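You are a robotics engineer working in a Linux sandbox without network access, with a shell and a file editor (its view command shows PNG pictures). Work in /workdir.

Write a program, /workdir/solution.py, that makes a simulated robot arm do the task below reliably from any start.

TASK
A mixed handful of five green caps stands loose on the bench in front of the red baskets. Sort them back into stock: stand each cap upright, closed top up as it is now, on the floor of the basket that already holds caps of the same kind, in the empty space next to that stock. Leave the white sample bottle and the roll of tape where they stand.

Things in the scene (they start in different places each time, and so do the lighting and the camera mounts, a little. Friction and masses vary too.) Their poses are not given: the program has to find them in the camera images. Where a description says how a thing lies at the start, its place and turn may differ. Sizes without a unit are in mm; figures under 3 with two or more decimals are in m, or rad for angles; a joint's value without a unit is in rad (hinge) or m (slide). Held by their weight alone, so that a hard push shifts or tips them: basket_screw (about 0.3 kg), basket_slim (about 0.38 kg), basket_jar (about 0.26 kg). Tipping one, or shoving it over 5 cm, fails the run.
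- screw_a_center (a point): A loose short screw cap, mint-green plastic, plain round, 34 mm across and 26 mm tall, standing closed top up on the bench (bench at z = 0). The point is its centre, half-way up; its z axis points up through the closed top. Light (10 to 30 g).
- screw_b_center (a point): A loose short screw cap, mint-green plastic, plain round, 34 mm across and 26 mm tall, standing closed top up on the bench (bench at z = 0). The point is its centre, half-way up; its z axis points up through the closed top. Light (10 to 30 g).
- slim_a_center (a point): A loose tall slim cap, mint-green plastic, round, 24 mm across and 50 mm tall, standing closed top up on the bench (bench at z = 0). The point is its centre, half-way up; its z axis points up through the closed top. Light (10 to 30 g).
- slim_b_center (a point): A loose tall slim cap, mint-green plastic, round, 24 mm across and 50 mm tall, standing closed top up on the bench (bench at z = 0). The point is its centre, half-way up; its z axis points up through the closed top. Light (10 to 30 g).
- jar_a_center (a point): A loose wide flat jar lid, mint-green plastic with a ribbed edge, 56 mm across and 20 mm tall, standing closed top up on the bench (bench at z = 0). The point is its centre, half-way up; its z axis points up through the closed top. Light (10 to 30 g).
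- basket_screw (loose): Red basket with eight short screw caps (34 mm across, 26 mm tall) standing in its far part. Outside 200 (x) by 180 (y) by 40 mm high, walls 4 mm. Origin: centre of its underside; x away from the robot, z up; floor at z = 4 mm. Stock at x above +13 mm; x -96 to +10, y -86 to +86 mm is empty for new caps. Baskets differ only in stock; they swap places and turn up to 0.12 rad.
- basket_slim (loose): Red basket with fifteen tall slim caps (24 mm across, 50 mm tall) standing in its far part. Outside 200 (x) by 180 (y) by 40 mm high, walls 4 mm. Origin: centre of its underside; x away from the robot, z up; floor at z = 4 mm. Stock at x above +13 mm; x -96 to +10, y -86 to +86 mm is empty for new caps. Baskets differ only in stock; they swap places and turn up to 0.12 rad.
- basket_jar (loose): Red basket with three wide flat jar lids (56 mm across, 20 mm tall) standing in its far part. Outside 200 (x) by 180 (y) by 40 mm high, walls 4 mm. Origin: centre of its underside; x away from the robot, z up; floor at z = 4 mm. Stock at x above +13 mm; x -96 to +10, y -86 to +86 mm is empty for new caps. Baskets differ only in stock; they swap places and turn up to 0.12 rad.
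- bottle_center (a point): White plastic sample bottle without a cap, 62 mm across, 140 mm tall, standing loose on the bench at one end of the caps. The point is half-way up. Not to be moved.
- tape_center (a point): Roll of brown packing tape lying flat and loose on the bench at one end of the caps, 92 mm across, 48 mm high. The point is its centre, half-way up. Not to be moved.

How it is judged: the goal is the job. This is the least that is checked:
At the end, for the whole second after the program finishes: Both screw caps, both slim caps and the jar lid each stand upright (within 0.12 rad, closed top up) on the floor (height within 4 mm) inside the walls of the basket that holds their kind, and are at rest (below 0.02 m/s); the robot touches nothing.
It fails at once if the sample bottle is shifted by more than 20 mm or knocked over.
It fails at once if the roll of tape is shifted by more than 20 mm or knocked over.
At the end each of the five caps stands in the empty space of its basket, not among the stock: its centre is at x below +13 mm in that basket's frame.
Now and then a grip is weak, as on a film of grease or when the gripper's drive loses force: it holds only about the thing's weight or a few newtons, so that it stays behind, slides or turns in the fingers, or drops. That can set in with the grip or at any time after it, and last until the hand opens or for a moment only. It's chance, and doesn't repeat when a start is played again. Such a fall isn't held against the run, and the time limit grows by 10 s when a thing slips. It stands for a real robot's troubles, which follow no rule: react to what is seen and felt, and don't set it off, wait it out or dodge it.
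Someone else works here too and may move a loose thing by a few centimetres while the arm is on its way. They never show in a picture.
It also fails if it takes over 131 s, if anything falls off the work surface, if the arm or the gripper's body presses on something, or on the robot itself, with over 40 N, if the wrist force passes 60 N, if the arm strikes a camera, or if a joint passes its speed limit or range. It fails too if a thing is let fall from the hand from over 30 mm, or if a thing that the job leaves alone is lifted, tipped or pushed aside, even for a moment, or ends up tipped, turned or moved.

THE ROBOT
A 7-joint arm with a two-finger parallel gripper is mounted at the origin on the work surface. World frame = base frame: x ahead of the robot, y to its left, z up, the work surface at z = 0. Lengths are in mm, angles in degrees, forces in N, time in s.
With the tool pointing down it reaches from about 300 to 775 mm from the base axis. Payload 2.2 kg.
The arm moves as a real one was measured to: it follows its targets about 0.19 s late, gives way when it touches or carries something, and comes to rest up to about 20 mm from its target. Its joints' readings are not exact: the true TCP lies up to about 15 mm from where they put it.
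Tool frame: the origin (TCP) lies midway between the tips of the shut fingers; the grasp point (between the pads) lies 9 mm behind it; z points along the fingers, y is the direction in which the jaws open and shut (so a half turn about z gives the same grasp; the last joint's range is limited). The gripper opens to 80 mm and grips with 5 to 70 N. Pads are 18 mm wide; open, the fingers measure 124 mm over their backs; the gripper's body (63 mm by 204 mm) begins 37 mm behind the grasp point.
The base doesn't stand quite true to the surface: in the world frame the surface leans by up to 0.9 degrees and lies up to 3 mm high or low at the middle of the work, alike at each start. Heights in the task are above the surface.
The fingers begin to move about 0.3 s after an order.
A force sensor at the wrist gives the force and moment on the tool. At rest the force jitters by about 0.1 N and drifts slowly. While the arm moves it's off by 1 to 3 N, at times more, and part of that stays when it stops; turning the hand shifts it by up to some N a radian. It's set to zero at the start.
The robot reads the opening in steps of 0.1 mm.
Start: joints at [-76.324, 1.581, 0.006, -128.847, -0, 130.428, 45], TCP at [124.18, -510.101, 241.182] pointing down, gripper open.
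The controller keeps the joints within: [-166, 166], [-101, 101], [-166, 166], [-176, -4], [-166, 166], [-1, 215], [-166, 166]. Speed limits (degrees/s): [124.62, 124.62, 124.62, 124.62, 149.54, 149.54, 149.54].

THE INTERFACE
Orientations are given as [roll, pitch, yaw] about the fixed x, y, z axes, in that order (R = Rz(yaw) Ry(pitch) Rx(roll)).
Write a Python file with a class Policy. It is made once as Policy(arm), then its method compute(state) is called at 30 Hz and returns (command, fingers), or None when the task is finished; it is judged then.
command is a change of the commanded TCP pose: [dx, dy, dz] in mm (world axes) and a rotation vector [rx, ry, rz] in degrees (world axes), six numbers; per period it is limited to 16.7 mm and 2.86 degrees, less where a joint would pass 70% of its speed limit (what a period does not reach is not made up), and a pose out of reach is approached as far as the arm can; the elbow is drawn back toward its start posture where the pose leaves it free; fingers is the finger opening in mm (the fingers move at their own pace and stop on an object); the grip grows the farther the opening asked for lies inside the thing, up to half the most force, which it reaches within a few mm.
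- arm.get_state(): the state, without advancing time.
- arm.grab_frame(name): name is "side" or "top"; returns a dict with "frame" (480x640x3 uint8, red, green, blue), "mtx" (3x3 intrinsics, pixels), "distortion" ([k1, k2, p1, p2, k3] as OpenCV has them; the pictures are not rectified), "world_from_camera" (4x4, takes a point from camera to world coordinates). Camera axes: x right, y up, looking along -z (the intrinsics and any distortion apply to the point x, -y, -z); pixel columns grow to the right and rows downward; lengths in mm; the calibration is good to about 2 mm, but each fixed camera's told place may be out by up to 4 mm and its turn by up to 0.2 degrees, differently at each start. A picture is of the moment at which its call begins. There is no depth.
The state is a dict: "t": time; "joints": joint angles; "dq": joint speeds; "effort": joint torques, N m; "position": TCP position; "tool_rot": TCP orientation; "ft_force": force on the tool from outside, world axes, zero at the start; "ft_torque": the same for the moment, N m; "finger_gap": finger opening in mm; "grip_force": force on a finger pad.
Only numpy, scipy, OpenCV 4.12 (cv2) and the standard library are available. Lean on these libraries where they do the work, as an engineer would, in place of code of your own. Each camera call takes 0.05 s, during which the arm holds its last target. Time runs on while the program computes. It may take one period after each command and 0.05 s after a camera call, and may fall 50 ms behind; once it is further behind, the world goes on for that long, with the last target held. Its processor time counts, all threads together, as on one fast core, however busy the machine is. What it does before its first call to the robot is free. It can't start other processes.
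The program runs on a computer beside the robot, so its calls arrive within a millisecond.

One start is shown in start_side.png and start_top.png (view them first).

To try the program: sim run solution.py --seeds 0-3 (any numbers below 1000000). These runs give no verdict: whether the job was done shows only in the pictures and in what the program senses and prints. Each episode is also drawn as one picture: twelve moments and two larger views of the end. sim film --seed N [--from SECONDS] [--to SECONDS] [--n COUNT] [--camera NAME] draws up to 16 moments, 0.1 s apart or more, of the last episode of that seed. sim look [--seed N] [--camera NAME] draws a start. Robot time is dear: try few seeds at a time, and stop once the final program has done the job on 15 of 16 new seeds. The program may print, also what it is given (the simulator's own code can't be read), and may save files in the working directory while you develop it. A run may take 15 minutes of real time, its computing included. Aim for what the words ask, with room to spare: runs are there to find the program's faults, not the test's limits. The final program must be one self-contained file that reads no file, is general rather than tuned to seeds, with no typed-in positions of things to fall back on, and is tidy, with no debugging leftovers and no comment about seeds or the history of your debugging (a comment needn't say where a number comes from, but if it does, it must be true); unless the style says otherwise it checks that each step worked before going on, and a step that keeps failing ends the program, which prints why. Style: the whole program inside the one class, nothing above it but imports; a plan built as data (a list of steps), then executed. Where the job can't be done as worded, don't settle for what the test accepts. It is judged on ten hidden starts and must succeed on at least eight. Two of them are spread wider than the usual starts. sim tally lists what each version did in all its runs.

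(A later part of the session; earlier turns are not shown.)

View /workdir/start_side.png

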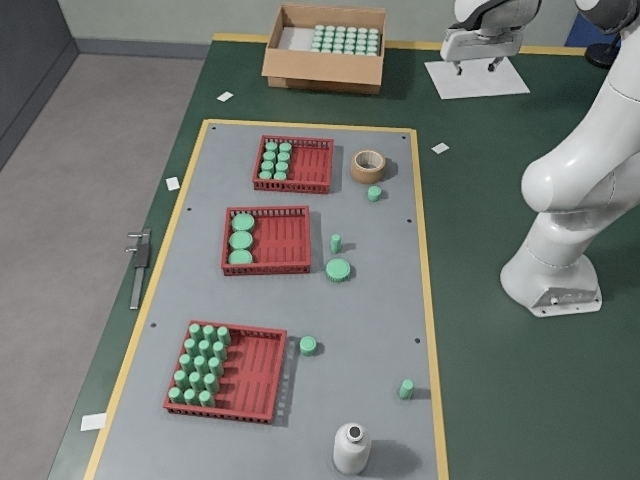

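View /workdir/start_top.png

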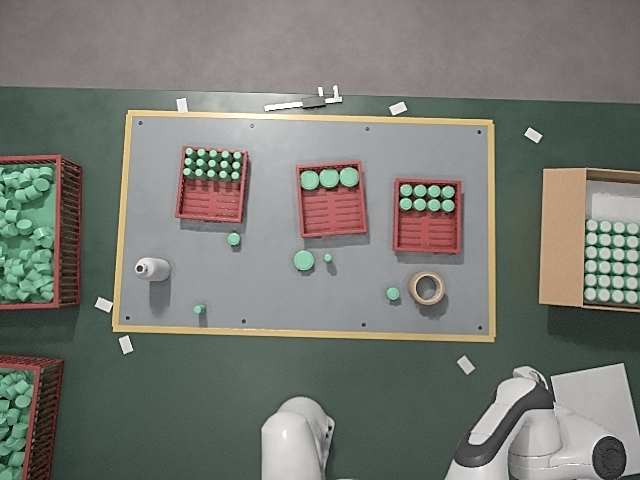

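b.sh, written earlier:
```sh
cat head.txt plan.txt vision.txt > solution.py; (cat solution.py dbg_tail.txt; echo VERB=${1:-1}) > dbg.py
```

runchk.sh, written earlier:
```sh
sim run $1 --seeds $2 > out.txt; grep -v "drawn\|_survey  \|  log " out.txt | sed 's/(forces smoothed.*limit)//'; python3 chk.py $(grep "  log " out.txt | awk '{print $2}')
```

```bash
cd /workdir; sh b.sh 0; wc solution.py; cat head.txt plan.txt
```

```bash
cd /workdir; cat vision.txt
```

```bash
cd /workdir; cat pads.py rp.py runchk.sh tv.py b.sh; sim tally
```

```text
 1229  7139 65147 solution.py
import collections
import itertools

import cv2
import numpy as np
from scipy import ndimage, optimize
from scipy.spatial.transform import Rotation


class Policy:
    """Sorts the loose caps into their baskets.

    Work is done in the bench frame: the cameras' world frame, levelled so that the bench is
    z = 0. A hand pose is [x, y, z, yaw, tilt] in mm and degrees; tilt is about the jaws' axis
    and leans the hand toward its yaw direction. The steps are generators that yield one
    motion command per period.
    """

    class StepFailed(Exception):
        """A step did not have the effect it should have."""

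    # Per kind: radius, height, number of loose ones, stock per row, height of the fingertips
    # when gripping, and radius of the ring embossed on the closed top (slim caps show none).
    Kind = collections.namedtuple("Kind", "radius height count per_row grip_z ring")
    KINDS = {"screw": Kind(17, 26, 2, 4, 8, 10.8),
             "slim": Kind(12, 50, 2, 5, 26, None),
             "jar": Kind(28, 20, 1, 3, 7, 22.8)}
    BASKET_HALF = np.array([100.0, 90.0])
    BASKET_HEIGHT, FLOOR, STOCK_X = 40.0, 4.0, 13.0
    TAPE_RADIUS, TAPE_HEIGHT = 46.0, 48.0
    BOTTLE_RADIUS, BOTTLE_HEIGHT = 31.0, 140.0
    NECK_RADIUS, SHOULDER_HEIGHT = 16.0, 118.0
    UP = np.array([0.0, 0.0, 1.0])

    # The arm's modified Denavit-Hartenberg table (a, d, alpha) and joint limits.
    DH = ((0, 333, 0), (0, 0, -90), (0, 316, 90), (82.5, 0, 90), (-82.5, 384, -90), (0, 0, 90),
          (88, 0, 90))
    WRIST_TO_TCP = 219.2
    LIMITS = np.array([[-166, 166], [-101, 101], [-166, 166], [-176, -4], [-166, 166], [-1, 215],
                       [-166, 166]])

    JOINT_SPEEDS = np.array([124.62] * 4 + [149.54] * 3)

    # The arm's response as fitted to recorded runs: friction (N m), stiffness at the joints
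    # (N m/rad) and at the flange (N/m, N m/rad), and the elbow's return per period.
    FRICTION = np.array([0.65, 1.2, 0.65, 0.87, 0.68, 0.8, 0.45])
    JOINT_STIFFNESS = np.array([40.0, 30.0, 50.0, 25.0, 35.0, 25.0, 10.0])
    FLANGE_STIFFNESS = (400.0, 15.0)
    ELBOW_PULL = np.array([0.0, 0.02, 0.02, 0.02, 0.02, 0.02, 0.0])
    PERIOD, LAG = 1 / 30, 0.24
    SPEED, CARRY_SPEED, ACCELERATION, TURN_SPEED = 380.0, 210.0, 1100.0, 70.0
    HOVER = 72.0                # height that clears everything but the bottle
    RELEASE_MARGIN = 8.0        # how far each finger backs off a cap that is set down
    MAX_FAILURES = 4

    def __init__(self, arm):
        self.arm = arm
        self.state = None
        self.views = {}
        self.camera_fix = {"top": np.eye(4), "side": np.eye(4)}
        self.white_balance = {"top": np.float32(1), "side": np.float32(1)}
        self.bench_green = {}
        self.level = np.eye(4)
        self.mat = self.bottle = self.tape = None
        self.baskets, self.caps = {}, []
        self.arm_error = np.zeros(13)
        self.arm_evidence = []
        self.rest_joints = None
        self.target = None
        self.targets = collections.deque(maxlen=20)
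        self.forces = collections.deque(maxlen=20)
        self.lead, self.sense = np.zeros(6), np.zeros(7)
        self.fingers = self.open_gap = 80.0
        self.hold = self.grip = self.destination = None
        self.failures = collections.Counter()
        self.program = self._execute()

    def compute(self, state):
        self.state = state
        self.forces.append(np.array(state["ft_force"]))
        command = next(self.program, None)
        return None if command is None else (command, self.fingers)

    # ------------------------------------------------------------------ the plan

    def _make_plan(self):
        """The steps that are left to do, as a list of (step, argument)."""
        if not self.caps:
            return [(self._survey, None)]
        sides = (-1, 0, 1)[len(self.arm_evidence):]
        plan = [(self._calibrate, side) for side in sides]
        held = self.hold and self.hold["cap"]
        if held:
            plan += [(self._carry, held), (self._set_down, held)]
        waiting = [cap for cap in self.caps if cap is not held and not self._is_sorted(cap)]
        waiting.sort(key=lambda cap: (self.failures["_find", cap["name"]],
                                      -self.KINDS[cap["kind"]].height, -cap["centre"][1]))
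        for cap in waiting:
            plan += [(step, cap) for step in (self._find, self._grasp, self._carry, self._set_down)]
        return plan + [(self._verify, None)]

    def _execute(self):
        """Runs the plan, and plans anew after the survey, a detour or a step that failed."""
        self._start_tracking()
        while True:
            for step, argument in self._make_plan():
                label = argument["name"] if isinstance(argument, dict) else argument
                title = step.__name__.strip("_") + ("" if label is None else f" {label}")
                try:
                    outcome = yield from step(argument)
                except self.StepFailed as failure:
                    print(f"{self.state['t']:.1f} s: {title} failed: {failure}")
                    self.failures[step.__name__, label] += 1
                    if self.failures[step.__name__, label] >= self.MAX_FAILURES:
                        print(f"Giving up: {title} keeps failing.")
                        return
                    yield from self._back_off()
                    break
                if outcome == "done":
                    print(f"{self.state['t']:.1f} s: all five caps stand in their baskets.")
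                    return
                if outcome == "replan":
                    break

    def _is_sorted(self, cap):
        """Whether a cap stands upright in the empty space of its basket."""
        return (not cap["lost"] and cap["axis"][2] > 0.9
                and self._basket_at(cap["centre"]) == cap["kind"]
                and self._in_basket_frame(self.baskets[cap["kind"]], cap["centre"])[0] < 8)

    # ------------------------------------------------------------------ the steps

    def _survey(self, _):
        """Finds everything while the arm is still out of the way."""
        yield from self._wait(0.05)
        self._take_pictures()
        self._find_mat()
        if np.array_equal(self.level, np.eye(4)):
            self._level_cameras()
            self._start_tracking()
        self._take_pictures()
        self._find_baskets()
        self.tape = self._find_tape()
        if self.tape is None:
            raise self.StepFailed("the tape was not found")
        self.bottle = self._find_bottle()
        if self.bottle is None:
            raise self.StepFailed("the bottle was not found")
        found = sorted(self._detect_caps(), key=lambda cap: -cap["score"])
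        caps = []
        for name, kind in self.KINDS.items():
            best = [cap for cap in found if cap["kind"] == name][:kind.count]
            if len(best) < kind.count:
                raise self.StepFailed(f"found {len(best)} of {kind.count} {name} caps")
            caps += [{"name": f"{name} {i + 1}", "kind": name, "centre": cap["centre"],
                      "axis": self.UP, "seen": True, "lost": False, "upset": False}
                     for i, cap in enumerate(best)]
        self.caps = caps
        return "replan"

    def _calibrate(self, side):
        """Learns the arm's error: touches the bench, and finds the shut pads in the side view."""
        self.fingers = 0.0
        pose = self._choose_touch(side)
        yield from self._travel(self._at_height(pose, self.HOVER))
        doubt = 10 if self.arm_evidence else 22
        yield from self._move(self._at_height(pose, doubt), speed=120)
        yield from self._wait(0.15)
        contact = yield from self._feel_down(-doubt, speed=14)
        if contact is None:
            raise self.StepFailed("the bench was not felt")
        height = 9 * np.sin(np.radians(abs(pose[4]))) - self._reading(contact["position"])[2]
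        yield from self._move(self._at_height(self.target, self._tcp()[2] + 12), guard=None)
        yield from self._wait(0.45)
        self._take_pictures()
        self.state = self.arm.get_state()
        guess = self._reading(self.state["position"]) + height * self.UP
        pads = guess + self._tool_rotation().apply(self._grid((-9, 9), (-7.6, 7.6), (-18, 0)))
        shift, falls = self._fit_outline([self.views["side"]], "dark", pads, (24, 5, 1.2))
        if np.median(falls) < 30:
            raise self.StepFailed("the finger pads were not seen")
        before = self._tcp()
        self.arm_evidence.append((self._error_basis(contact["joints"]), [*shift[:2], height]))
        basis, errors = (np.concatenate(column) for column in zip(*self.arm_evidence))
        self.arm_error = np.linalg.solve(basis.T @ basis + 0.6 * np.eye(13), basis.T @ errors)
        self._shift_targets(self._tcp() - before)

    def _find(self, cap):
        """Takes a fresh look at a cap from close by, and chooses the grip."""
        for spread in (70 if cap["lost"] or cap["upset"] else 0, 70, 200):
            if spread:
                yield from self._travel(self._choose_lookout([cap], spread))
            else:
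                self.grip = self._choose_grip(cap)
                self.fingers = self.grip["gap"]
                yield from self._travel(self._choose_peek(cap))
            yield from self._wait(0.2)
            self._look(thorough=spread > 0)
            if cap["seen"]:
                break
            cap["lost"] = True
        else:
            raise self.StepFailed("the cap is nowhere to be seen")
        if self._is_sorted(cap):
            return "replan"
        self.grip = self._choose_grip(cap)
        if self.grip["room"] < (0.5 if self.failures["_find", cap["name"]] else 3):
            raise self.StepFailed("there is no room for the hand")

    def _grasp(self, cap):
        """Comes down on a cap and grips it."""
        pose, width = self.grip["pose"], 2 * self.KINDS[cap["kind"]].radius
        self.fingers = self.open_gap = self.grip["gap"]
        yield from self._travel(self._at_height(pose, self.HOVER))
        yield from self._settle(2.5)
        cap["lost"] = True    # until the fingers confirm it
        yield from self._move(pose, speed=70, guard=7)
        yield from self._settle(1.5, guard=7)
        self.fingers = width - 9
        yield from self._wait(0.4)
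        yield from self._fingers_rest()
        if abs(self.state["finger_gap"] - width) > 2.5:
            raise self.StepFailed(f"the fingers closed to {self.state['finger_gap']:.1f} mm")
        cap["lost"] = False
        self.open_gap = width + 2 * self.RELEASE_MARGIN
        turn = self._rotation(pose).inv()
        self.hold = {"cap": cap, "attitude": self.grip["attitude"], "tilt": pose[4],
                     "centre": turn.apply(cap["centre"] - pose[:3]), "axis": turn.apply(cap["axis"])}

    def _carry(self, cap):
        """Takes the held cap to just above the place where it is to stand."""
        for _ in range(3):
            self.destination = self._choose_destination(cap)
            above = self._at_height(self.destination, self._cruise_height(self.destination))
            yield from self._travel(above)
            baskets = dict(self.baskets)
            yield from self._wait(0.15)
            self._look()
            if all(self.baskets[name] is basket for name, basket in baskets.items()):
                return
        raise self.StepFailed("the baskets do not stay put")

    def _set_down(self, cap):
        """Lowers the cap until it is felt to stand, lets go and rises."""
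        pose = self.destination
        yield from self._settle(2.5)
        yield from self._move(self._at_height(pose, pose[2] + 22), speed=90, guard=7)
        yield from self._feel_down(pose[2] - 2.5, speed=25)
        turn = self._rotation(pose)
        cap["centre"] = pose[:3] + turn.apply(self.hold["centre"])
        cap["axis"] = np.round(turn.apply(self.hold["axis"]), 6)
        self.hold = None
        self.fingers = self.open_gap
        yield from self._wait(0.45, hold_height=False)
        yield from self._fingers_rest()
        if self.state["finger_gap"] < self.fingers - 3:
            raise self.StepFailed("the fingers did not open")
        yield from self._move(self._at_height(self.target, self.HOVER + 8), speed=150, guard=None)
        return None if self._is_sorted(cap) else "replan"

    def _verify(self, _):
        """Moves out of the way and checks that every cap is seen where it belongs."""
        spread = 60 * self.failures["_verify", None]
        yield from self._travel(self._choose_lookout(self.caps, spread))
        yield from self._wait(0.25)
        self._look(thorough=True)
        for cap in self.caps:
            cap["lost"] = not cap["seen"]
        astray = [cap["name"] for cap in self.caps if not self._is_sorted(cap)]
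        if astray:
            raise self.StepFailed("not in place: " + ", ".join(astray))
        for cap in self.caps:
            if cap["upset"] and not self.KINDS[cap["kind"]].ring:
                print(f"Note: {cap['name']} was upset on the way; the cameras cannot confirm"
                      " which of its ends is up.")
        return "done"

    def _back_off(self):
        """After a failure: frees the fingers unless they hold a cap, and rises."""
        if not self.caps:
            return
        try:
            if self.hold is None and 0 < self.fingers < self.open_gap:
                self.fingers = self.open_gap
                yield from self._wait(0.5, hold_height=False)
            height = max(self.target[2], self._cruise_height(self.target))
            yield from self._move(self._at_height(self.target, height), speed=150, guard=None)
        except self.StepFailed as failure:
            print(f"{self.state['t']:.1f} s: while backing off: {failure}")

    # ------------------------------------------------------------------ choosing poses

    def _choose_touch(self, side):
        """A free spot on one side of the bench, with the pads facing the side camera."""
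        middle = np.mean([cap["centre"] for cap in self.caps], axis=0)
        ys = [cap["centre"][1] for cap in self.caps] + [b[1] for b in self.baskets.values()]
        wish = np.array([middle[0], 0.75 * (min(ys) if side < 0 else max(ys)) * abs(side)])
        spots = self._free_spots(15, 340)
        sight = self.views["side"]["pose"][:3, 3] - np.c_[spots, np.zeros(len(spots))]
        elevation = np.degrees(np.arctan2(sight[:, 2], np.hypot(sight[:, 0], sight[:, 1])))
        poses = np.c_[spots, np.zeros(len(spots)), np.degrees(np.arctan2(sight[:, 1], sight[:, 0])),
                      np.minimum(50 - elevation, 0)]
        obstacles = self._obstacles(self.caps)
        obstacles[:, 6] += 15
        obstacles[-len(self.caps):, 5] += 25    # someone may move a cap meanwhile
        room = self._hand_room(poses, 0, obstacles, bench=False)
        ahead = poses[:, None, :3] + sight[:, None] * np.linspace(-0.03, 0.12, 12)[:, None]
< truncated lines 309-479 >
...s, height in obstacles.tolist():
            size = max(dx, dy) + radius
            if (height < reach[2] or not reach[0][0] - size < cx < reach[0][1] + size
                    or not reach[1][0] - size < cy < reach[1][1] + size):
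                continue
            cos, sin = float(np.cos(np.radians(turn))), float(np.sin(np.radians(turn)))
            u = np.maximum(np.abs((x - cx) * cos + (y - cy) * sin) - dx, 0)
            v = np.maximum(np.abs((y - cy) * cos - (x - cx) * sin) - dy, 0)
            distance = np.maximum(np.sqrt(u * u + v * v) - radius, 2 * (z - height))
            least = np.minimum(least, distance.min(axis=-1))
        return least

    def _hand_room(self, poses, gap, obstacles, bench=True, slid=False):
        """The room round the hand, and round what it holds, at each pose."""
        sides = np.array([-1, 1])[:, None]
        parts = [self._grid((-9, 0, 9), (sides * (gap / 2 + np.array([0, 15]))).ravel(), [0]),
                 self._grid((-10, 10), sides.ravel() * (gap / 2 + 22), (-20, -33)),
                 self._grid((-31.5, -10, 10, 31.5), np.linspace(-102, 102, 15), [-46]),
                 self._grid((-45, 45), np.linspace(-102, 102, 11), [-112]),
                 self._cylinder([0, 0, -190], 80, 0)[:20:2],
                 self._cylinder([0, 0, -230], 140, 0)[:20]]
        if self.hold:
            parts.append(self._held_shape(slid)[::2])
        points = poses[:, None, :3] + np.vstack(parts) @ self._rotation(poses).inv().as_matrix()
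        room = self._clearance(points, obstacles)
        if bench:
            body = points[:, len(parts[0]) + len(parts[1]):][:, :len(parts[2]), 2]
            room = np.minimum(room, 2 * body.min(axis=1))
        return room

    def _held_shape(self, slid):
        """The held cap in the tool frame, as gripped or as if it had slid toward the fingertips."""
        kind = self.KINDS[self.hold["cap"]["kind"]]
        slide = [0, 0, kind.height - kind.grip_z - 8 if slid else 0]
        return self._cylinder(self.hold["centre"] + slide, kind.radius, kind.height,
                              self.hold["axis"])

    # ------------------------------------------------------------------ kinematics

    @staticmethod
    def _rotation(pose):
        pose = np.asarray(pose)
        angles = np.stack([np.full(pose.shape[:-1], 180.0), pose[..., 4], pose[..., 3]], axis=-1)
        return Rotation.from_euler("xyz", angles, degrees=True)

    @staticmethod
    def _at_height(pose, z):
        return np.array([pose[0], pose[1], z, pose[3], pose[4]])

    def _frames(self, joints):
        """The frames of the seven joints and of the tool."""
        frames, frame = [], np.eye(4)
        table = (*self.DH, (0, self.WRIST_TO_TCP, 0))
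        for (a, d, alpha), angle in zip(table, np.radians([*joints, -45])):
            c, s, ca, sa = np.cos(angle), np.sin(angle), float(alpha == 0), alpha / 90
            frame = frame @ [[c, -s, 0, a], [s * ca, c * ca, -sa, -d * sa],
                             [s * sa, c * sa, ca, d * ca], [0, 0, 0, 1]]
            frames.append(frame)
        return np.array(frames)

    @staticmethod
    def _jacobian(frames):
        """The tool's motion (mm, degrees) per degree of each joint."""
        axes = frames[:7, :3, 2]
        return np.hstack([np.radians(np.cross(axes, frames[7, :3, 3] - frames[:7, :3, 3])), axes]).T

    def _solve(self, pose):
        """Joint angles for a pose, or None if it is out of reach or close to a joint's limit."""
        joints, goal = self.rest_joints.copy(), self._rotation(pose).as_matrix()
        joints[0] = np.degrees(np.arctan2(pose[1], pose[0]))
        joints[6] = 45 + joints[0] - pose[3]
        for _ in range(15):
            frames = self._frames(joints)
            turn = np.degrees(cv2.Rodrigues(goal @ frames[7, :3, :3].T)[0][:, 0])
            error = np.r_[pose[:3] - frames[7, :3, 3], turn]
            if np.abs(error).max() < 1:
                spare = np.minimum(joints - self.LIMITS[:, 0], self.LIMITS[:, 1] - joints)
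                return joints if spare.min() > 4 and abs(joints[4]) < 90 else None
            step = np.linalg.lstsq(self._jacobian(frames), error, rcond=None)[0]
            joints += step / max(1, np.abs(step).max() / 25)
        return None

    def _arm_spheres(self, joints):
        """Spheres [x, y, z, radius] that cover the arm."""
        frames = self._frames(joints)
        parts = [(7, (0, y, z), 36) for y in (-75, -37, 0, 37, 75) for z in (-68, -105)]
        parts += [(7, (0, y, -22), 22) for y in (-42, 0, 42)]
        parts += [(7, (0, 0, z), 52) for z in (-140, -190, -240)]
        parts += [(4, (0, y, z), 62) for y in (0, 70) for z in (0, -70, -140)]
        parts += [(4, (0, 0, z), 70) for z in (-210, -280)]
        parts += [(3, (0, 0, z), 75) for z in (-50, 50)]
        parts += [(2, (0, 0, z), 75) for z in (-40, -130, -220, -316)]
        return np.array([[*(frames[i] @ [*centre, 1])[:3], radius] for i, centre, radius in parts])

    def _error_basis(self, joints):
        """How typical joint offsets and a typical shift and turn of the cameras move the TCP."""
        frames = self._frames(joints)
        lever = frames[7, :3, 3] - self.views["top"]["pose"][:3, 3] * [1, 1, 0]
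        return np.hstack([0.3 * self._jacobian(frames)[:3], 4 * np.eye(3),
                          np.radians(0.25) * np.cross(np.eye(3), lever).T])

    def _reading(self, position):
        """A position that the arm reports, in the bench frame."""
        return self.level[:3, :3] @ position + self.level[:3, 3]

    def _tcp(self):
        """The best estimate of the true TCP."""
        position = self._reading(self.state["position"])
        if self.arm_evidence:
            position += self._error_basis(self.state["joints"]) @ self.arm_error
        return position

    def _tool_rotation(self):
        return Rotation.from_euler("xyz", self.state["tool_rot"], degrees=True)

    # ------------------------------------------------------------------ motion

    def _start_tracking(self):
        self.rest_joints = np.array(self.state["joints"], float)
        self.target = np.r_[self._tcp(), self.state["tool_rot"][2], 0.0]
        self.targets.clear()
        self.targets.append(np.r_[self.state["t"], self.target])

    def _shift_targets(self, shift):
        """Moves the target and its history without moving the arm."""
        self.target = self.target + np.r_[shift, 0, 0]
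        for entry in self.targets:
            entry[1:4] += shift

    def _step_to(self, pose):
        """The shift and rotation vector that take the target to a pose."""
        turn = self._rotation(pose) * self._rotation(self.target).inv()
        return np.r_[pose[:3] - self.target[:3], turn.as_rotvec(degrees=True)]

    def _tick(self, target, hold_height=True):
        """One period: moves the target, and steers out the arm's error from where it should be."""
        history = np.array(self.targets)
        due = np.array([np.interp(self.state["t"] - self.LAG, history[:, 0], column)
                        for column in history[:, 1:].T])
        turn = (self._rotation(due) * self._tool_rotation().inv()).as_rotvec(degrees=True)
        error = np.r_[due[:3] - self._tcp(), turn]
        # Errors of the size that a swift move brings along count only in part.
        unit = np.array([3, 3, 3, 1, 1, 1])
        error = np.sign(error) * unit * np.interp(np.abs(error) / unit, (0, 1, 3, 6), (0, 1, 1, 4))
        error[2] *= hold_height
        step, correction = self._step_to(target), 2.0 * self.PERIOD * error
        lead = self._friction_lead(step + correction) + 0.5 * error
        command, self.lead = step + correction + lead - self.lead, lead
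        self.target = np.array(target, float)
        self.targets.append(np.r_[self.state["t"], target])
        yield command
        self._check_hold()

    def _friction_lead(self, step):
        """How far the command must run ahead of the target to overcome the joints' friction."""
        joints = np.array(self.state["joints"])
        jacobian = self._jacobian(self._frames(joints))
        inverse = np.linalg.pinv(jacobian)
        elbow = (np.eye(7) - inverse @ jacobian) @ (self.ELBOW_PULL * (self.rest_joints - joints))
        motion = inverse @ step + elbow
        self.sense = np.clip(self.sense + np.clip(motion / 0.1, -0.5, 0.5), -1, 1)
        turn = jacobian[3:]
        back = self._tool_rotation().apply([0, 0, -0.112])
        shift = np.degrees(jacobian[:3]) / 1000 + np.cross(turn.T, back).T
        stiffness = (np.diag(self.JOINT_STIFFNESS) + self.FLANGE_STIFFNESS[0] * shift.T @ shift
                     + self.FLANGE_STIFFNESS[1] * turn.T @ turn)
        return jacobian @ np.degrees(np.linalg.solve(stiffness, 0.9 * self.FRICTION * self.sense))

    def _check_hold(self):
        """Raises if the held cap has left the fingers."""
        if self.hold is None:
            return
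        cap = self.hold["cap"]
        if self.state["finger_gap"] < 2 * self.KINDS[cap["kind"]].radius - 4:
            cap["centre"] = np.r_[self._tcp()[:2], cap["centre"][2]]
            cap["lost"], self.hold = True, None
            raise self.StepFailed("the cap slipped out of the fingers")

    def _wait(self, seconds, hold_height=True):
        for _ in range(round(seconds / self.PERIOD)):
            yield from self._tick(self.target, hold_height)

    def _fingers_rest(self):
        """Waits for the fingers to stop."""
        gaps = collections.deque(maxlen=4)
        for _ in range(45):
            gaps.append(self.state["finger_gap"])
            if len(gaps) == 4 and np.ptp(gaps) < 0.35:
                return
            yield from self._tick(self.target, hold_height=False)

    def _check_force(self, guard):
        """If the force has jumped by over guard newtons, stops pushing and raises."""
        if guard and np.linalg.norm(self.forces[-1] - np.median(self.forces, axis=0)) > guard:
            yield from self._tick(np.r_[self._tcp(), self.target[3:]], hold_height=False)
            raise self.StepFailed("the hand ran into something")

    def _settle(self, tolerance, guard=10):
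        """Waits until the TCP stays near its target."""
        calm = 0
        for _ in range(50):
            error = np.linalg.norm(self._tcp() - self.target[:3])
            calm = calm + 1 if error < tolerance else 0
            if calm >= 3:
                return
            yield from self._check_force(guard)
            yield from self._tick(self.target)
        if error > tolerance + 3:
            raise self.StepFailed(f"the hand stays {error:.0f} mm from its target")

    def _move(self, goal, speed=SPEED, guard=10):
        """Moves the target straight to a pose, speeding up and slowing down smoothly."""
        start = self.target
        distance, angle = np.linalg.norm(goal[:3] - start[:3]), np.linalg.norm(goal[3:] - start[3:])
        if distance < 0.01 and angle < 0.01:
            return
        cruise = max(distance / speed, angle / self.TURN_SPEED, np.sqrt(distance / self.ACCELERATION))
        ramp = max(distance / cruise / self.ACCELERATION, angle / cruise / 250, 0.45)
        pace = np.convolve(*(np.ones(int(span / self.PERIOD) + 1) for span in (cruise, ramp)))
        shares = np.r_[0, np.cumsum(pace) / pace.sum()]

        def pose_at(clock):
            return start + np.interp(clock, np.arange(len(shares)), shares) * (goal - start)

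        clock = 0.0
        while clock < len(pace):
            joint_steps = np.linalg.pinv(self._jacobian(self._frames(self.state["joints"]))) @ (
                self._step_to(pose_at(clock + 1)))
            load = np.abs(joint_steps / self.PERIOD / self.JOINT_SPEEDS).max()
            clock += np.clip(0.5 / max(load, 0.5), 0.3, 1)
            yield from self._check_force(guard)
            yield from self._tick(pose_at(clock))

    def _feel_down(self, lowest, speed):
        """Sinks until something is felt, then takes the push off it.

        Returns the arm's state at the contact, or None if it reached the lowest height without.
        """
        forces, contact = [force[2] for force in self.forces], None
        for _ in range(int(((self.target[2] - lowest) / speed + self.LAG + 0.1) / self.PERIOD)):
            z = max(self.target[2] - speed * self.PERIOD, lowest)
            yield from self._tick(self._at_height(self.target, z))
            forces.append(self.state["ft_force"][2])
            if forces[-1] - np.median(forces) > 3:
                contact = self.state
                break
        yield from self._tick(self._at_height(self.target, self._tcp()[2]), hold_height=False)
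        yield from self._wait(0.15, hold_height=False)
        for _ in range(30):
            if self.state["ft_force"][2] - np.median(forces) < 1.5:
                break
            yield from self._tick(self.target + [0, 0, 0.4, 0, 0], hold_height=False)
        return contact

    def _cruise_height(self, pose):
        """The TCP height at which the hand and what it holds pass over the baskets."""
        if self.hold is None:
            return self.HOVER
        return self.BASKET_HEIGHT + 11 - self._rotation(pose).apply(self._held_shape(True))[:, 2].min()

    def _travel(self, goal):
        """Goes to a pose by the first route that is clear: straight, round or over things."""
        start, held = self.target, self.hold and self.hold["cap"]
        obstacles = self._obstacles([cap for cap in self.caps if cap is not held])
        obstacles[1:3, 5:] += 15    # a wide berth for the bottle, which topples easily
        gap = max(self.fingers, self.state["finger_gap"])
        low = max(self._cruise_height(start), self._cruise_height(goal))
        middle = (start + goal) / 2
        bearing = np.degrees(np.arctan2(start[1], start[0]) + np.arctan2(goal[1], goal[0])) / 2
        round_base = self._turn([max(np.hypot(*middle[:2]), 420), 0], bearing)
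        vias = [None, round_base, *(middle[:2] + self._turn([110, 0], np.arange(0, 360, 45)))]
        for height, via in itertools.product((low, low + 16, low + self.BOTTLE_HEIGHT - 20), vias):
            route = [self._at_height(pose, max(pose[2], height)) for pose in (start, goal)]
            if via is not None:
                route.insert(1, np.r_[via, (route[0] + route[1])[2:] / 2])
            path = np.vstack([np.linspace(a, b, 30) for a, b in zip(route, route[1:])])
            room = self._hand_room(path, gap, obstacles, slid=True)
            reach = np.hypot(path[:, 0], path[:, 1])
            if (room.min() >= min(20, room[0] - 1, room[-1] - 1)
                    and reach.min() >= min(320, reach[0] - 10, reach[-1] - 10)
                    and reach.max() <= max(740, reach[0], reach[-1])):
                break
        else:
            raise self.StepFailed("no clear route was found")
        for waypoint in (*route, goal):
            yield from self._move(waypoint, self.CARRY_SPEED if held else self.SPEED)
```

```text
    # ------------------------------------------------------------------ geometry

    @staticmethod
    def _turn(xy, degrees):
        """Rotates 2-vectors; broadcasts over both arguments."""
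        xy, angle = np.asarray(xy, float), np.radians(degrees)
        cos, sin = np.cos(angle), np.sin(angle)
        return np.stack([cos * xy[..., 0] - sin * xy[..., 1],
                         sin * xy[..., 0] + cos * xy[..., 1]], axis=-1)

    @staticmethod
    def _grid(*axes):
        return np.stack(np.meshgrid(*axes, indexing="ij"), axis=-1).reshape(-1, len(axes))

    def _cylinder(self, centre, radius, height, axis=UP):
        """Points on a cylinder's two rims."""
        u = np.cross(axis, self.UP) if abs(axis[2]) < 0.9 else np.array([1.0, 0.0, 0.0])
        angle = np.linspace(0, 2 * np.pi, 20, endpoint=False)[:, None]
        rim = radius * (np.cos(angle) * u + np.sin(angle) * np.cross(axis, u))
        return centre + np.vstack([rim + axis * height / 2, rim - axis * height / 2])

    def _cap_shape(self, cap):
        kind = self.KINDS[cap["kind"]]
        return self._cylinder(cap["centre"], kind.radius, kind.height, cap["axis"])

    def _basket_shape(self, basket, x=(-100, 100), y=(-90, 90), z=(0, BASKET_HEIGHT)):
        """Corners of a box given in a basket's frame; a basket is [x, y, turn]."""
        corners = self._grid(x, y, z).astype(float)
        corners[:, :2] = basket[:2] + self._turn(corners[:, :2], basket[2])
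        return corners

    def _in_basket_frame(self, basket, xy):
        return self._turn(np.asarray(xy)[..., :2] - basket[:2], -basket[2])

    def _basket_at(self, xy):
        """The kind of the basket that a point lies in, or None."""
        for name, basket in self.baskets.items():
            if np.all(np.abs(self._in_basket_frame(basket, xy)) < self.BASKET_HALF):
                return name
        return None

    def _floor_at(self, xy):
        return self.FLOOR if self._basket_at(xy) else 0.0

    # ------------------------------------------------------------------ cameras

    @staticmethod
    def _project(view, points):
        pose, mtx = view["pose"], view["mtx"]
        local = (points - pose[:3, 3]) @ pose[:3, :3]
        x, y = local[..., 0] / -local[..., 2], local[..., 1] / local[..., 2]
        k1, k2, p1, p2, k3 = view["distortion"]
        r2 = x * x + y * y
        radial = 1 + r2 * (k1 + r2 * (k2 + r2 * k3)) + 2 * (p1 * y + p2 * x)
        return np.stack([mtx[0, 0] * (x * radial + p2 * r2) + mtx[0, 2],
                         mtx[1, 1] * (y * radial + p1 * r2) + mtx[1, 2]], axis=-1)

    @staticmethod
    def _unproject(view, pixels, z):
        """Where the pixels' rays meet the level z, one row per pixel."""
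        pixels = np.asarray(pixels, float).reshape(-1, 1, 2)
        flat = cv2.undistortPoints(pixels, view["mtx"], view["distortion"])[:, 0]
        rays = np.c_[flat[:, 0], -flat[:, 1], -np.ones(len(flat))] @ view["pose"][:3, :3].T
        eye = view["pose"][:3, 3]
        return eye + rays * ((z - eye[2]) / rays[:, 2:])

    @staticmethod
    def _sample(image, pixels):
        pixels = pixels.astype(np.float32)
        return cv2.remap(image, pixels[..., 0], pixels[..., 1], cv2.INTER_LINEAR)

    def _silhouette(self, view, points, grow=0):
        """Mask of a convex body, grown by some pixels."""
        mask = np.zeros(view["frame"].shape[:2], np.uint8)
        hull = cv2.convexHull(np.round(self._project(view, points)).astype(np.int32))
        cv2.fillConvexPoly(mask, hull, 1)
        if grow:
            cv2.polylines(mask, [hull], True, 1, 2 * grow)
        return mask.astype(bool)

    def _take_pictures(self):
        """Both cameras' pictures, each with maps of how green, red, brown and dark it is."""
        self.views = {name: dict(self.arm.grab_frame(name)) for name in ("top", "side")}
        for name, view in self.views.items():
            view["pose"] = self.camera_fix[name] @ view["world_from_camera"]
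            r, g, b = cv2.split(view["frame"].astype(np.float32) * self.white_balance[name])
            view["green"] = np.maximum(np.minimum(g - r, 2 * (g - b)), 0)
            view["green_on_red"] = 2 * (g - b)
            view["red"] = np.maximum(r - g - 1.5 * np.abs(g - b), 0)
            view["brown"] = np.maximum(np.minimum(g - b, 3 * (r - g)), 0)
            view["yellow"] = np.maximum(np.minimum(g - b, r - b), 0)
            view["dark"] = 255 - g

    @staticmethod
    def _sight_line(view, point, spheres):
        """The direction from a point to a camera, and by how much that line misses the spheres."""
        ray = view["pose"][:3, 3] - point
        ray /= np.linalg.norm(ray)
        miss = np.linalg.norm(np.cross(spheres[:, :3] - point, ray), axis=1) - spheres[:, 3]
        return ray, miss.min()

    def _clear_views(self, xy, spheres, obstacles):
        """The views in which neither the arm's spheres nor the obstacles hide a cap at xy."""
        clear = []
        for name, view in self.views.items():
            point = np.array([*xy[:2], 20.0])
            pixel = self._project(view, point)
            if np.any(pixel < 15) or np.any(pixel > np.array(view["frame"].shape[1::-1]) - 15):
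                continue
            ray, miss = self._sight_line(view, point, spheres)
            room = self._clearance(point + np.arange(15, 160, 6)[:, None] * ray, obstacles)
            if miss > 24 and room > {"top": 0, "side": 14}[name]:
                clear.append(view)
        return clear

    # ------------------------------------------------------------------ outline fitting

    def _outline(self, view, corners, count):
        """Points spread along a convex body's outline in a picture, and the outward normals."""
        pixels = self._project(view, corners)
        hull = cv2.convexHull(pixels.astype(np.float32), returnPoints=False)[:, 0]
        hull = np.r_[hull, hull[0]]
        edges = np.diff(pixels[hull], axis=0)
        lengths = np.linalg.norm(edges, axis=1)
        ends = np.r_[0, np.cumsum(lengths)]
        along = (np.arange(count) + 0.5) * ends[-1] / count
        edge = np.searchsorted(ends, along) - 1
        points = np.column_stack([np.interp(along, ends, c) for c in corners[hull].T])
        return points, edges[edge, ::-1] * [1, -1] / lengths[edge, None]

    def _falls(self, view, signal, points, normals, depth):
        """How much a signal falls across outline points, from depth pixels inside to outside."""
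        pixels = self._project(view, points)
        return (self._sample(view[signal], pixels - depth * normals)
                - self._sample(view[signal], pixels + depth * normals))

    def _fit_outline(self, views, signal, corners, reaches, count=28, turns=False, depth=1.5):
        """Shifts (and turns) a convex body to where the signal falls most across its outline.

        Searches a grid of each of the reaches in turn. Returns the best [dx, dy, turn] and
        the fall at each point of the outline, one row per view.
        """
        pivot = corners[:, :2].mean(axis=0)
        outlines = [self._outline(view, corners, count) for view in views]
        best = np.zeros(3)
        for reach in reaches:
            steps = np.linspace(-reach, reach, 9)
            trials = best + self._grid(steps, steps, steps[::2] / 5 if turns else [0])
            falls = []
            for view, (points, normals) in zip(views, outlines):
                moved = np.tile(points, (len(trials), 1, 1))
                moved[..., :2] = (self._turn(points[:, :2] - pivot, trials[:, 2:])
                                  + pivot + trials[:, None, :2])
                falls.append(self._falls(view, signal, moved, normals, depth))
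            falls = np.array(falls)
            winner = falls.sum(axis=(0, 2)).argmax()
            best = trials[winner]
        return best, falls[:, winner]

    # ------------------------------------------------------------------ finding things

    def _find_mat(self):
        """Finds the grey mat by its yellow border, and balances the colours on it."""
        top = self.views["top"]
        stripes = cv2.morphologyEx(top["yellow"], cv2.MORPH_TOPHAT, np.ones((15, 15))) > 15
        stripes = cv2.morphologyEx(stripes.astype(np.uint8), cv2.MORPH_CLOSE, np.ones((5, 5)))
        _, labels, stats, _ = cv2.connectedComponentsWithStats(stripes)
        spans = stats[1:, cv2.CC_STAT_WIDTH] * stats[1:, cv2.CC_STAT_HEIGHT]
        if spans.max(initial=0) < top["yellow"].size / 10:
            raise self.StepFailed("the mat is not in the picture")
        border = self._unproject(top, np.argwhere(labels == 1 + spans.argmax())[:, ::-1], 0)
        self.mat = self._grid(*np.percentile(border[:, :2], (5, 95), axis=0).T, [0])
        for name, view in self.views.items():
            grey = np.median(view["frame"][self._silhouette(view, self.mat)], axis=0)
            self.white_balance[name] = (grey.mean() / grey).astype(np.float32)

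    @staticmethod
    def _dark_spots(view):
        """Pixels of the small dark spots that are light all round."""
        ring = cv2.circle(np.zeros((11, 11), np.uint8), (5, 5), 5, 1)
        depth = cv2.GaussianBlur(view["dark"], (0, 0), 1.2) - cv2.dilate(view["dark"], ring)
        depth[(view["red"] > 10) | (view["green"] > 20)] = 0
        labels, count = ndimage.label(depth > 20)
        centres = ndimage.center_of_mass(depth, labels, np.arange(1, count + 1))
        return np.reshape(centres, (-1, 2))[:, ::-1]

    def _on_mat(self, points):
        """How far inside the mat's edge the points lie."""
        xy = points[..., :2]
        return np.minimum(xy - self.mat[0, :2], self.mat[-1, :2] - xy).min(axis=-1)

    def _plan_view(self, z, cell, near=None):
        """A grid of points at one height: over the mat and its fringe, or round a place."""
        low, high = (self.mat[0] - 110, self.mat[-1] + 110) if near is None else (near - 90, near + 90)
        xs, ys = np.arange(low[0], high[0], cell), np.arange(low[1], high[1], cell)
        return self._grid(xs, ys, [z]).reshape(len(xs), len(ys), 3)

    def _off_baskets(self, points):
        """Which points lie well outside every basket."""
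        return np.all([np.any(np.abs(self._in_basket_frame(basket, points)) > self.BASKET_HALF + 25,
                              axis=-1) for basket in self.baskets.values()], axis=0)

    def _level_cameras(self):
        """Corrects the camera poses so that both put the mat's screws on z = 0, at one place."""
        top, side = self.views["top"], self.views["side"]
        spots = [self._dark_spots(view) for view in (top, side)]
        if min(map(len, spots)) == 0:
            raise self.StepFailed("the mat's screws are not in both pictures")
        places = [self._unproject(view, pixels, 0) for view, pixels in zip((top, side), spots)]
        apart = np.linalg.norm(places[0][:, None] - places[1], axis=2)
        paired = (apart.min(axis=1) < 25) & (self._on_mat(places[0]) > 0)
        if paired.sum() < 3:
            raise self.StepFailed("too few of the mat's screws are in both pictures")
        spots = spots[0][paired], spots[1][apart.argmin(axis=1)[paired]]
        middle = self.mat.mean(axis=0)

        def rigid(shift, turn, pivot):
            matrix = np.eye(4)
            matrix[:3, :3] = Rotation.from_rotvec(turn, degrees=True).as_matrix()
            matrix[:3, 3] = pivot + shift - matrix[:3, :3] @ pivot
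            return matrix

        def corrections(x):
            level = rigid(2 * x[0] * self.UP, [0.5 * x[1], 0.5 * x[2], 0], middle)
            return level, [level @ rigid(2.3 * own[:3], 0.1 * own[3:], view["pose"][:3, 3])
                           for view, own in ((top, x[3:9]), (side, x[9:]))]

        def misfit(x):
            a, b = (self._unproject({**view, "pose": fix @ view["pose"]}, pixels, 0)
                    for view, fix, pixels in zip((top, side), corrections(x)[1], spots))
            return np.r_[(a - b)[:, :2].ravel() / 0.7, x]

        x = np.zeros(15)
        for loss in ("soft_l1", "cauchy"):
            x = optimize.least_squares(misfit, x, loss=loss, f_scale=2, ftol=1e-2).x
        self.level, (self.camera_fix["top"], self.camera_fix["side"]) = corrections(x)

    def _find_bottle(self, near=None):
        """The bottle's place from its dark mouth and its outline, or None if they do not show."""
        points = self._plan_view(self.BOTTLE_HEIGHT, 2, near)
        radius = 2 * np.hypot(*np.mgrid[-7:8, -7:8])
        mouth, rim = radius < 6.5, np.abs(radius - 10.5) < 1.3
        kernel, contrast = mouth / mouth.sum() - rim / rim.sum(), 0
        for view in self.views.values():
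            pixels = self._project(view, points)
            coloured = self._sample(np.maximum(view["red"], view["green"] - 10), pixels) > 15
            grey = cv2.dilate(coloured.astype(np.uint8), np.ones((7, 7))) == 0
            contrast += grey * np.maximum(
                cv2.filter2D(self._sample(view["dark"], pixels), -1, kernel), 0)
        peaks = (contrast == cv2.dilate(contrast, np.ones((7, 7)))) & (contrast > 15)
        places, scores = points[peaks][:, :2], contrast[peaks]
        possible = (self._off_baskets(places) & (np.linalg.norm(places - self.tape, axis=1) > 75)
                    & (places[:, 0] < max(basket[0] for basket in self.baskets.values())))
        top, places, scores = self.views["top"], places[possible], scores[possible]
        bodies = [self._cylinder([*place, 54], self.BOTTLE_RADIUS, 108) for place in places]
        for i, body in enumerate(bodies):
            outline, normals = self._outline(top, body, 28)
            falls = self._falls(top, "dark", outline[None], normals, 1.2)
            scores[i] += 6 * np.percentile(np.minimum(np.abs(falls), 25), 35)
        if scores.max(initial=0) > 175:
            return places[scores.argmax()]
        if near is not None or not bodies:
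            return None
        # Glare can hide the mouth; the body is then a dark shape against the glare.
        fits = [self._fit_outline([top], "dark", body, (20, 5, 1.5)) for body in bodies]
        scores = np.array([np.percentile(falls, 30) for _, falls in fits])
        self.dbg = [(round(s), (q + f[0][:2]).round().tolist()) for s, q, f in zip(scores, places, fits)]
        best = scores.argmax()
        return places[best] + fits[best][0][:2] if scores[best] > 8 else None

    def _find_tape(self, near=None):
        """The tape's place from its brown ring, or None if too little of that is seen."""
        top = self.views["top"]
        points = self._plan_view(self.TAPE_HEIGHT, 2, near)
        radius = 2 * np.hypot(*np.mgrid[-36:37, -36:37])
        ring, beyond = np.abs(radius - 40) < 4, np.abs(radius - 67) < 4
        brown = np.minimum(self._sample(top["brown"], self._project(top, points)) / 12, 1)
        match = cv2.filter2D(brown, -1, ring / ring.sum() - 0.6 * beyond / beyond.sum())
        match *= self._off_baskets(points)
        _, best, _, (column, row) = cv2.minMaxLoc(match)
        return points[row, column, :2] if best > (0.6 if near is None else 0.85) else None

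    def _refit_basket(self, basket):
        """The basket's pose from what shows of its outline, or None if that is too little."""
        shift, falls = self._fit_outline(self.views.values(), "red", self._basket_shape(basket),
                                         (40, 12, 4), count=48, turns=True, depth=2.0)
        return basket + shift if (falls > 15).mean() > 0.4 else None

    def _find_baskets(self):
        """Finds the three baskets and tells them apart by the pattern of their stock."""
        top, cell = self.views["top"], 4.0
        points = self._plan_view(30, cell)
        filled = self._sample(np.minimum(top["red"] + top["green"], 20), self._project(top, points))
        filled *= self._on_mat(points) > 0
        found = []
        for _ in self.KINDS:
            cover = cv2.blur(filled, tuple(int(n) for n in 2 * self.BASKET_HALF[::-1] / cell))
            column, row = cv2.minMaxLoc(cover)[3]
            basket = np.r_[points[row, column, :2], 0.0]
            for _ in range(2):
                basket = self._refit_basket(basket)
                if basket is None:
                    raise self.StepFailed("fewer than three baskets found")
            found.append(basket)
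            inside = np.abs(self._in_basket_frame(basket, points)) < self.BASKET_HALF
            filled[inside.all(axis=-1)] = -20
        names = list(self.KINDS)
        match = [[self._stock_match(basket, name) for name in names] for basket in found]
        rows, columns = optimize.linear_sum_assignment(match, maximize=True)
        self.baskets = {names[column]: found[row] for row, column in zip(rows, columns)}

    def _stock_match(self, basket, name):
        """How strongly the stock repeats across the basket as rows of this kind would."""
        top, kind = self.views["top"], self.KINDS[name]
        xs, ys = np.arange(16.0, 94, 3), np.arange(-84.0, 85, 3)
        points = self._basket_shape(basket, xs, ys, [self.FLOOR + kind.height])
        pixels = self._project(top, points).reshape(len(xs), len(ys), 2)
        profile = self._sample(top["dark"], pixels).mean(axis=0)
        pitches = np.linspace(0.9, 1.03, 6)[:, None] * 172 / kind.per_row
        return np.abs(np.exp(2j * np.pi * ys / pitches) @ (profile - profile.mean())).max()

    def _cap_signal(self):
        """Adds to each view a map of the green that can belong to a loose cap."""
        for name, view in self.views.items():
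            bench = self.bench_green.setdefault(name, cv2.dilate(view["green"], np.ones((5, 5))))
            green = np.where(self._silhouette(view, self.mat), view["green"],
                             np.maximum(view["green"] - bench, 0))
            for basket in self.baskets.values():
                inside = self._silhouette(view, self._basket_shape(basket))
                green[inside] = np.maximum(view["green_on_red"][inside], 0)
            for kind, basket in self.baskets.items():
                top = self.FLOOR + self.KINDS[kind].height
                stock = self._basket_shape(basket, x=(self.STOCK_X, 100), z=(0, top))
                green[self._silhouette(view, stock, grow=2)] = 0
            view["cap"] = green

    def _fit_cap(self, views, name, axis, xy, reaches):
        """The best place near xy for a cap of one kind and attitude, and the fit's score."""
        kind = self.KINDS[name]
        z = self._floor_at(xy) + (kind.height / 2 if axis[2] else kind.radius)
        cap = {"kind": name, "axis": axis, "centre": np.array([*xy, z])}
        # The cameras blur colour, so the green's steepest edge lies a little inside the cap's.
        shape = self._cylinder(cap["centre"], kind.radius - 2, kind.height - 2.5, axis)
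        shift, falls = self._fit_outline(views, "cap", shape, reaches)
        cap["centre"][:2] += shift[:2]
        cap["score"] = falls.mean()
        cap["support"] = np.percentile(falls, 25, axis=1).max()
        return cap

    def _ring(self, views, cap, end):
        """How plainly the closed top's embossed ring shows on one end, or None if it cannot."""
        kind = self.KINDS[cap["kind"]]
        normal = end * cap["axis"]
        centre = cap["centre"] + normal * kind.height / 2
        depths = []
        for view in views:
            ray = view["pose"][:3, 3] - centre
            if kind.ring and ray @ normal > 0.55 * np.linalg.norm(ray):
                circles = np.array([self._cylinder(centre, kind.ring + step, 0, normal)
                                    for step in (-4, 0, 2.5)])
                dark = self._sample(view["dark"], self._project(view, circles)).mean(axis=1)
                depths.append(dark @ [-0.5, 1, -0.5])
        return max(depths, default=None)

    def _identify(self, views, xy, thorough):
        """The cap that best explains the green round a place, or None if none does.

        A thorough look also tries caps that lie on their side, and notes in "closed" whether
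        the axis points to the closed top (1), away from it (-1), or that does not show (0).
        """
        fits = [self._fit_cap(views, name, self.UP, xy, (20, 4, 1)) for name in self.KINDS]
        known = min(self.caps, key=lambda cap: np.linalg.norm(cap["centre"][:2] - xy), default=None)
        expected = known and np.linalg.norm(known["centre"][:2] - xy) < 45 and known["kind"]

        def merit(fit):
            return fit["score"] * (1.15 if fit["kind"] == expected else 1)

        cap = max(fits, key=merit)
        thorough = thorough and any(view is self.views["top"] for view in views)
        closed = 0
        if thorough and (self._ring(views, cap, 1) or 0) > 2:
            closed = 1
        elif thorough:
            lying = max((self._fit_cap(views, name, np.r_[self._turn([1, 0], heading), 0],
                                       cap["centre"][:2], (16, 3))
                         for name in self.KINDS for heading in range(0, 180, 12)),
                        key=merit)
            if merit(lying) > 0.97 * merit(cap):
                cap = lying
            for end in (1, -1):
                ring = self._ring(views, cap, end)
                if ring is not None and not 0 < ring < 2:
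                    closed = end * np.sign(ring)
        return dict(cap, thorough=thorough, closed=closed) if cap["support"] > 7 else None

    def _detect_caps(self, thorough=False):
        """All loose caps in clear view of a camera."""
        self._cap_signal()
        spheres, obstacles = self._arm_spheres(self.state["joints"]), self._obstacles([])
        rest = {name: cv2.GaussianBlur(view["cap"], (0, 0), 2) for name, view in self.views.items()}
        found = []
        for name, view in self.views.items():
            for _ in range(12):
                _, peak, _, pixel = cv2.minMaxLoc(rest[name])
                if peak < 15:
                    break
                cv2.circle(rest[name], pixel, 8, 0, -1)
                xy = self._unproject(view, pixel, 20)[0, :2]
                views = self._clear_views(xy, spheres, obstacles)
                cap = any(v is view for v in views) and self._identify(views, xy, thorough)
                if not cap:
                    continue
                found.append(cap)
                for other, other_view in self.views.items():
                    rest[other][self._silhouette(other_view, self._cap_shape(cap), grow=3)] = 0
        return found

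    def _look(self, thorough=False):
        """Takes pictures and updates whatever shows in them; marks the caps that were seen."""
        self._take_pictures()
        spheres = self._arm_spheres(self.state["joints"])
        for name, basket in self.baskets.items():
            fit = self._refit_basket(basket)
            if fit is not None and np.abs(fit - basket).max() > 3:
                self.baskets[name] = fit
        mouth = np.array([*self.bottle, self.BOTTLE_HEIGHT])
        in_sight = self._sight_line(self.views["top"], mouth, spheres)[1] > 60
        bottle = self._find_bottle(self.bottle) if in_sight else None
        tape = self._find_tape(self.tape)
        self.bottle = self.bottle if bottle is None else bottle
        self.tape = self.tape if tape is None else tape
        if self.hold is None:
            self._track_caps(self._detect_caps(thorough), spheres)

    def _track_caps(self, found, spheres):
        """Gives each known cap the nearest sighting of its kind."""
        for name in self.KINDS:
            known = [cap for cap in self.caps if cap["kind"] == name]
            sightings = [cap for cap in found if cap["kind"] == name]
            for cap in known:
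                cap["seen"] = False
            apart = np.array([[np.linalg.norm(cap["centre"] - new["centre"]) for new in sightings]
                              for cap in known])
            for row, column in zip(*optimize.linear_sum_assignment(np.sqrt(apart))):
                cap, new = known[row], sightings[column]
                missing = cap["lost"] or self._clear_views(cap["centre"], spheres,
                                                           self._obstacles([]))
                if (apart[row, column] < 60 or missing) and (new["thorough"] or not cap["upset"]):
                    cap["upset"] |= cap["lost"] or new["axis"][2] < 0.9
                    cap.update(axis=self._toward_closed_top(cap, new), centre=new["centre"],
                               seen=True, lost=False)

    @staticmethod
    def _toward_closed_top(cap, new):
        """A sighting's axis, signed by the ring if that shows and else by the cap's past."""
        axis = new["axis"]
        if cap["upset"] and new["closed"]:
            return axis * new["closed"]
        if abs(axis @ cap["axis"]) > 0.5:
            return axis * np.sign(axis @ cap["axis"])
        if axis[2]:
            return axis
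        # A cap that topples ends with its top away from where it stood or came down.
        return axis * np.copysign(1, axis @ (new["centre"] - cap["centre"]))
```

```text
from rp import *
from scipy.spatial.transform import Rotation as R
rows=[]
for k in sys.argv[1:]:
    S=pickle.load(open(f'd/r{k}.pk','rb'))[1];row=[]
    for i in(2,3,4):
        p=load(k,i);v=p.views['side'];tcp=S[i][7]
        pads=tcp+p._tool_rotation().apply(p._grid((-9,9),(-7.6,7.6),(-18,0)));sh,f=p._fit_outline([v],'dark',pads,(24,5,1.2));pads[:,:2]+=sh[:2]
        u=p._project(v,pads);c=u.mean(0).round().astype(int)
        im=cv2.resize(v['frame'][c[1]-15:c[1]+15,c[0]-15:c[0]+15,::-1],None,fx=10,fy=10,interpolation=cv2.INTER_CUBIC)
        cv2.polylines(im,[cv2.convexHull(((u-c+15.5)*10).astype(np.int32))],True,(0,0,255));cv2.putText(im,'%d %d'%(np.median(f),f.mean()),(5,25),0,.8,(0,255,255));row.append(im)
    rows.append(np.vstack(row))
cv2.imwrite('a.png',np.hstack(rows))
import pickle,sys,numpy as np,cv2,time
np.set_printoptions(precision=1,suppress=True,linewidth=190)
exec(open('solution.py').read())
class Arm:
    def grab_frame(s,n): return s.F[n]
def load(k,i):
    L,S,mat,wb,fix=pickle.load(open(f'd/r{k}.pk','rb'))
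    p=Policy(Arm());p.mat,p.white_balance,p.camera_fix=mat,wb,fix
    p.baskets=S[-1][4];p.arm.F=S[1][0];p._take_pictures();p._cap_signal()
    p.arm.F,p.state,cur,p.caps,p.baskets,p.bottle,p.tape,_=S[i];p._take_pictures();p._cap_signal();p.rest_joints=S[0][1]['joints']
    return p
SH=SH2=0
sim run $1 --seeds $2 > out.txt; grep -v "drawn\|_survey  \|  log " out.txt | sed 's/(forces smoothed.*limit)//'; python3 chk.py $(grep "  log " out.txt | awk '{print $2}')
import glob
from rp import *
def one(f):
    F,st=pickle.load(open(f,'rb'));a=Arm();a.F=F;p=Policy(a);p.state=st;p._start_tracking();t=time.time()
    try:
        for _ in p._survey(None): pass
    except Policy.StepFailed as e: return f'{f} FAIL {e} {getattr(p,"dbg2",0)} {sorted(getattr(p,"dbg",[]))[::-1][:3]}',None
    t=time.time()-t
    found=p._detect_caps(True)
    rings=[p._ring([p.views['top']],c,1) or 0 for c in found if c['kind']!='slim']
    rooms=[round(p._choose_grip(c)['room']) for c in p.caps]
    im=p.views['top']['frame'].copy()
    for s in [p._cap_shape(c) for c in p.caps]+[p._basket_shape(b) for b in p.baskets.values()]+[p._cylinder([*p.tape,24],46,48),p._cylinder([*p.bottle,61],31,122)]:
        cv2.polylines(im,[cv2.convexHull((p._project(p.views['top'],s)*16).astype(np.int32))],True,(0,0,255),1,cv2.LINE_AA,4)
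    return f"{f[2:-3]:9} n={len(found)} up={sum(c['axis'][2]>.9 for c in found)} sup {min(c['support'] for c in found):.0f} ring {min(rings):.1f} {min(rooms)} {sorted(getattr(p,'dbg',[]))[::-1][:5]}",im[90:360,100:530,::-1]
if __name__=='__main__':
    from multiprocessing import Pool
    R=Pool(4).map(one,sorted(glob.glob('d/s*.pk')))
    for r in R: print(r[0])
    I=[r[1] for r in R if r[1] is not None];I+=[I[0]*0]*(-len(I)%32)
    for k in range(len(I)//32): cv2.imwrite(f'm{k}.png',np.vstack([np.hstack(I[i:i+4]) for i in range(32*k,32*k+32,4)]))
cat head.txt plan.txt vision.txt > solution.py; (cat solution.py dbg_tail.txt; echo VERB=${1:-1}) > dbg.py
version 1, grab.py: 8 runs, on seeds 0-7; peak wrist force 0 N, highest fall 0 mm, largest shift of a thing to be left alone 0 mm
version 2, probe.py: 1 runs, on seeds 3; peak wrist force 2 N, highest fall 0 mm, largest shift of a thing to be left alone 0 mm
version 3, dbg.py: 1 runs, on seeds 3; peak wrist force 23 N, highest fall 0 mm, largest shift of a thing to be left alone 0 mm
version 4, dbg.py: 4 runs, on seeds 0-2,4; peak wrist force 15 N, highest fall 0 mm, largest shift of a thing to be left alone 0 mm
version 5, dbg.py: 1 runs, on seeds 0; peak wrist force 11 N, highest fall 0 mm, largest shift of a thing to be left alone 0 mm
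version 6, exp.py: 1 runs, on seeds 3; peak wrist force 11 N, highest fall 1 mm, largest shift of a thing to be left alone 0 mm
version 7, dbg.py: 6 runs, on seeds 1-2,4-7; peak wrist force 20 N, highest fall 0 mm, largest shift of a thing to be left alone 0 mm
version 8, dbg.py: 8 runs, on seeds 10-17; peak wrist force 12 N, highest fall 0 mm, largest shift of a thing to be left alone 0 mm
version 9, grab.py: 48 runs, on seeds 100-147; peak wrist force 0 N, highest fall 0 mm, largest shift of a thing to be left alone 0 mm
The program as it stands hasn't run.
```

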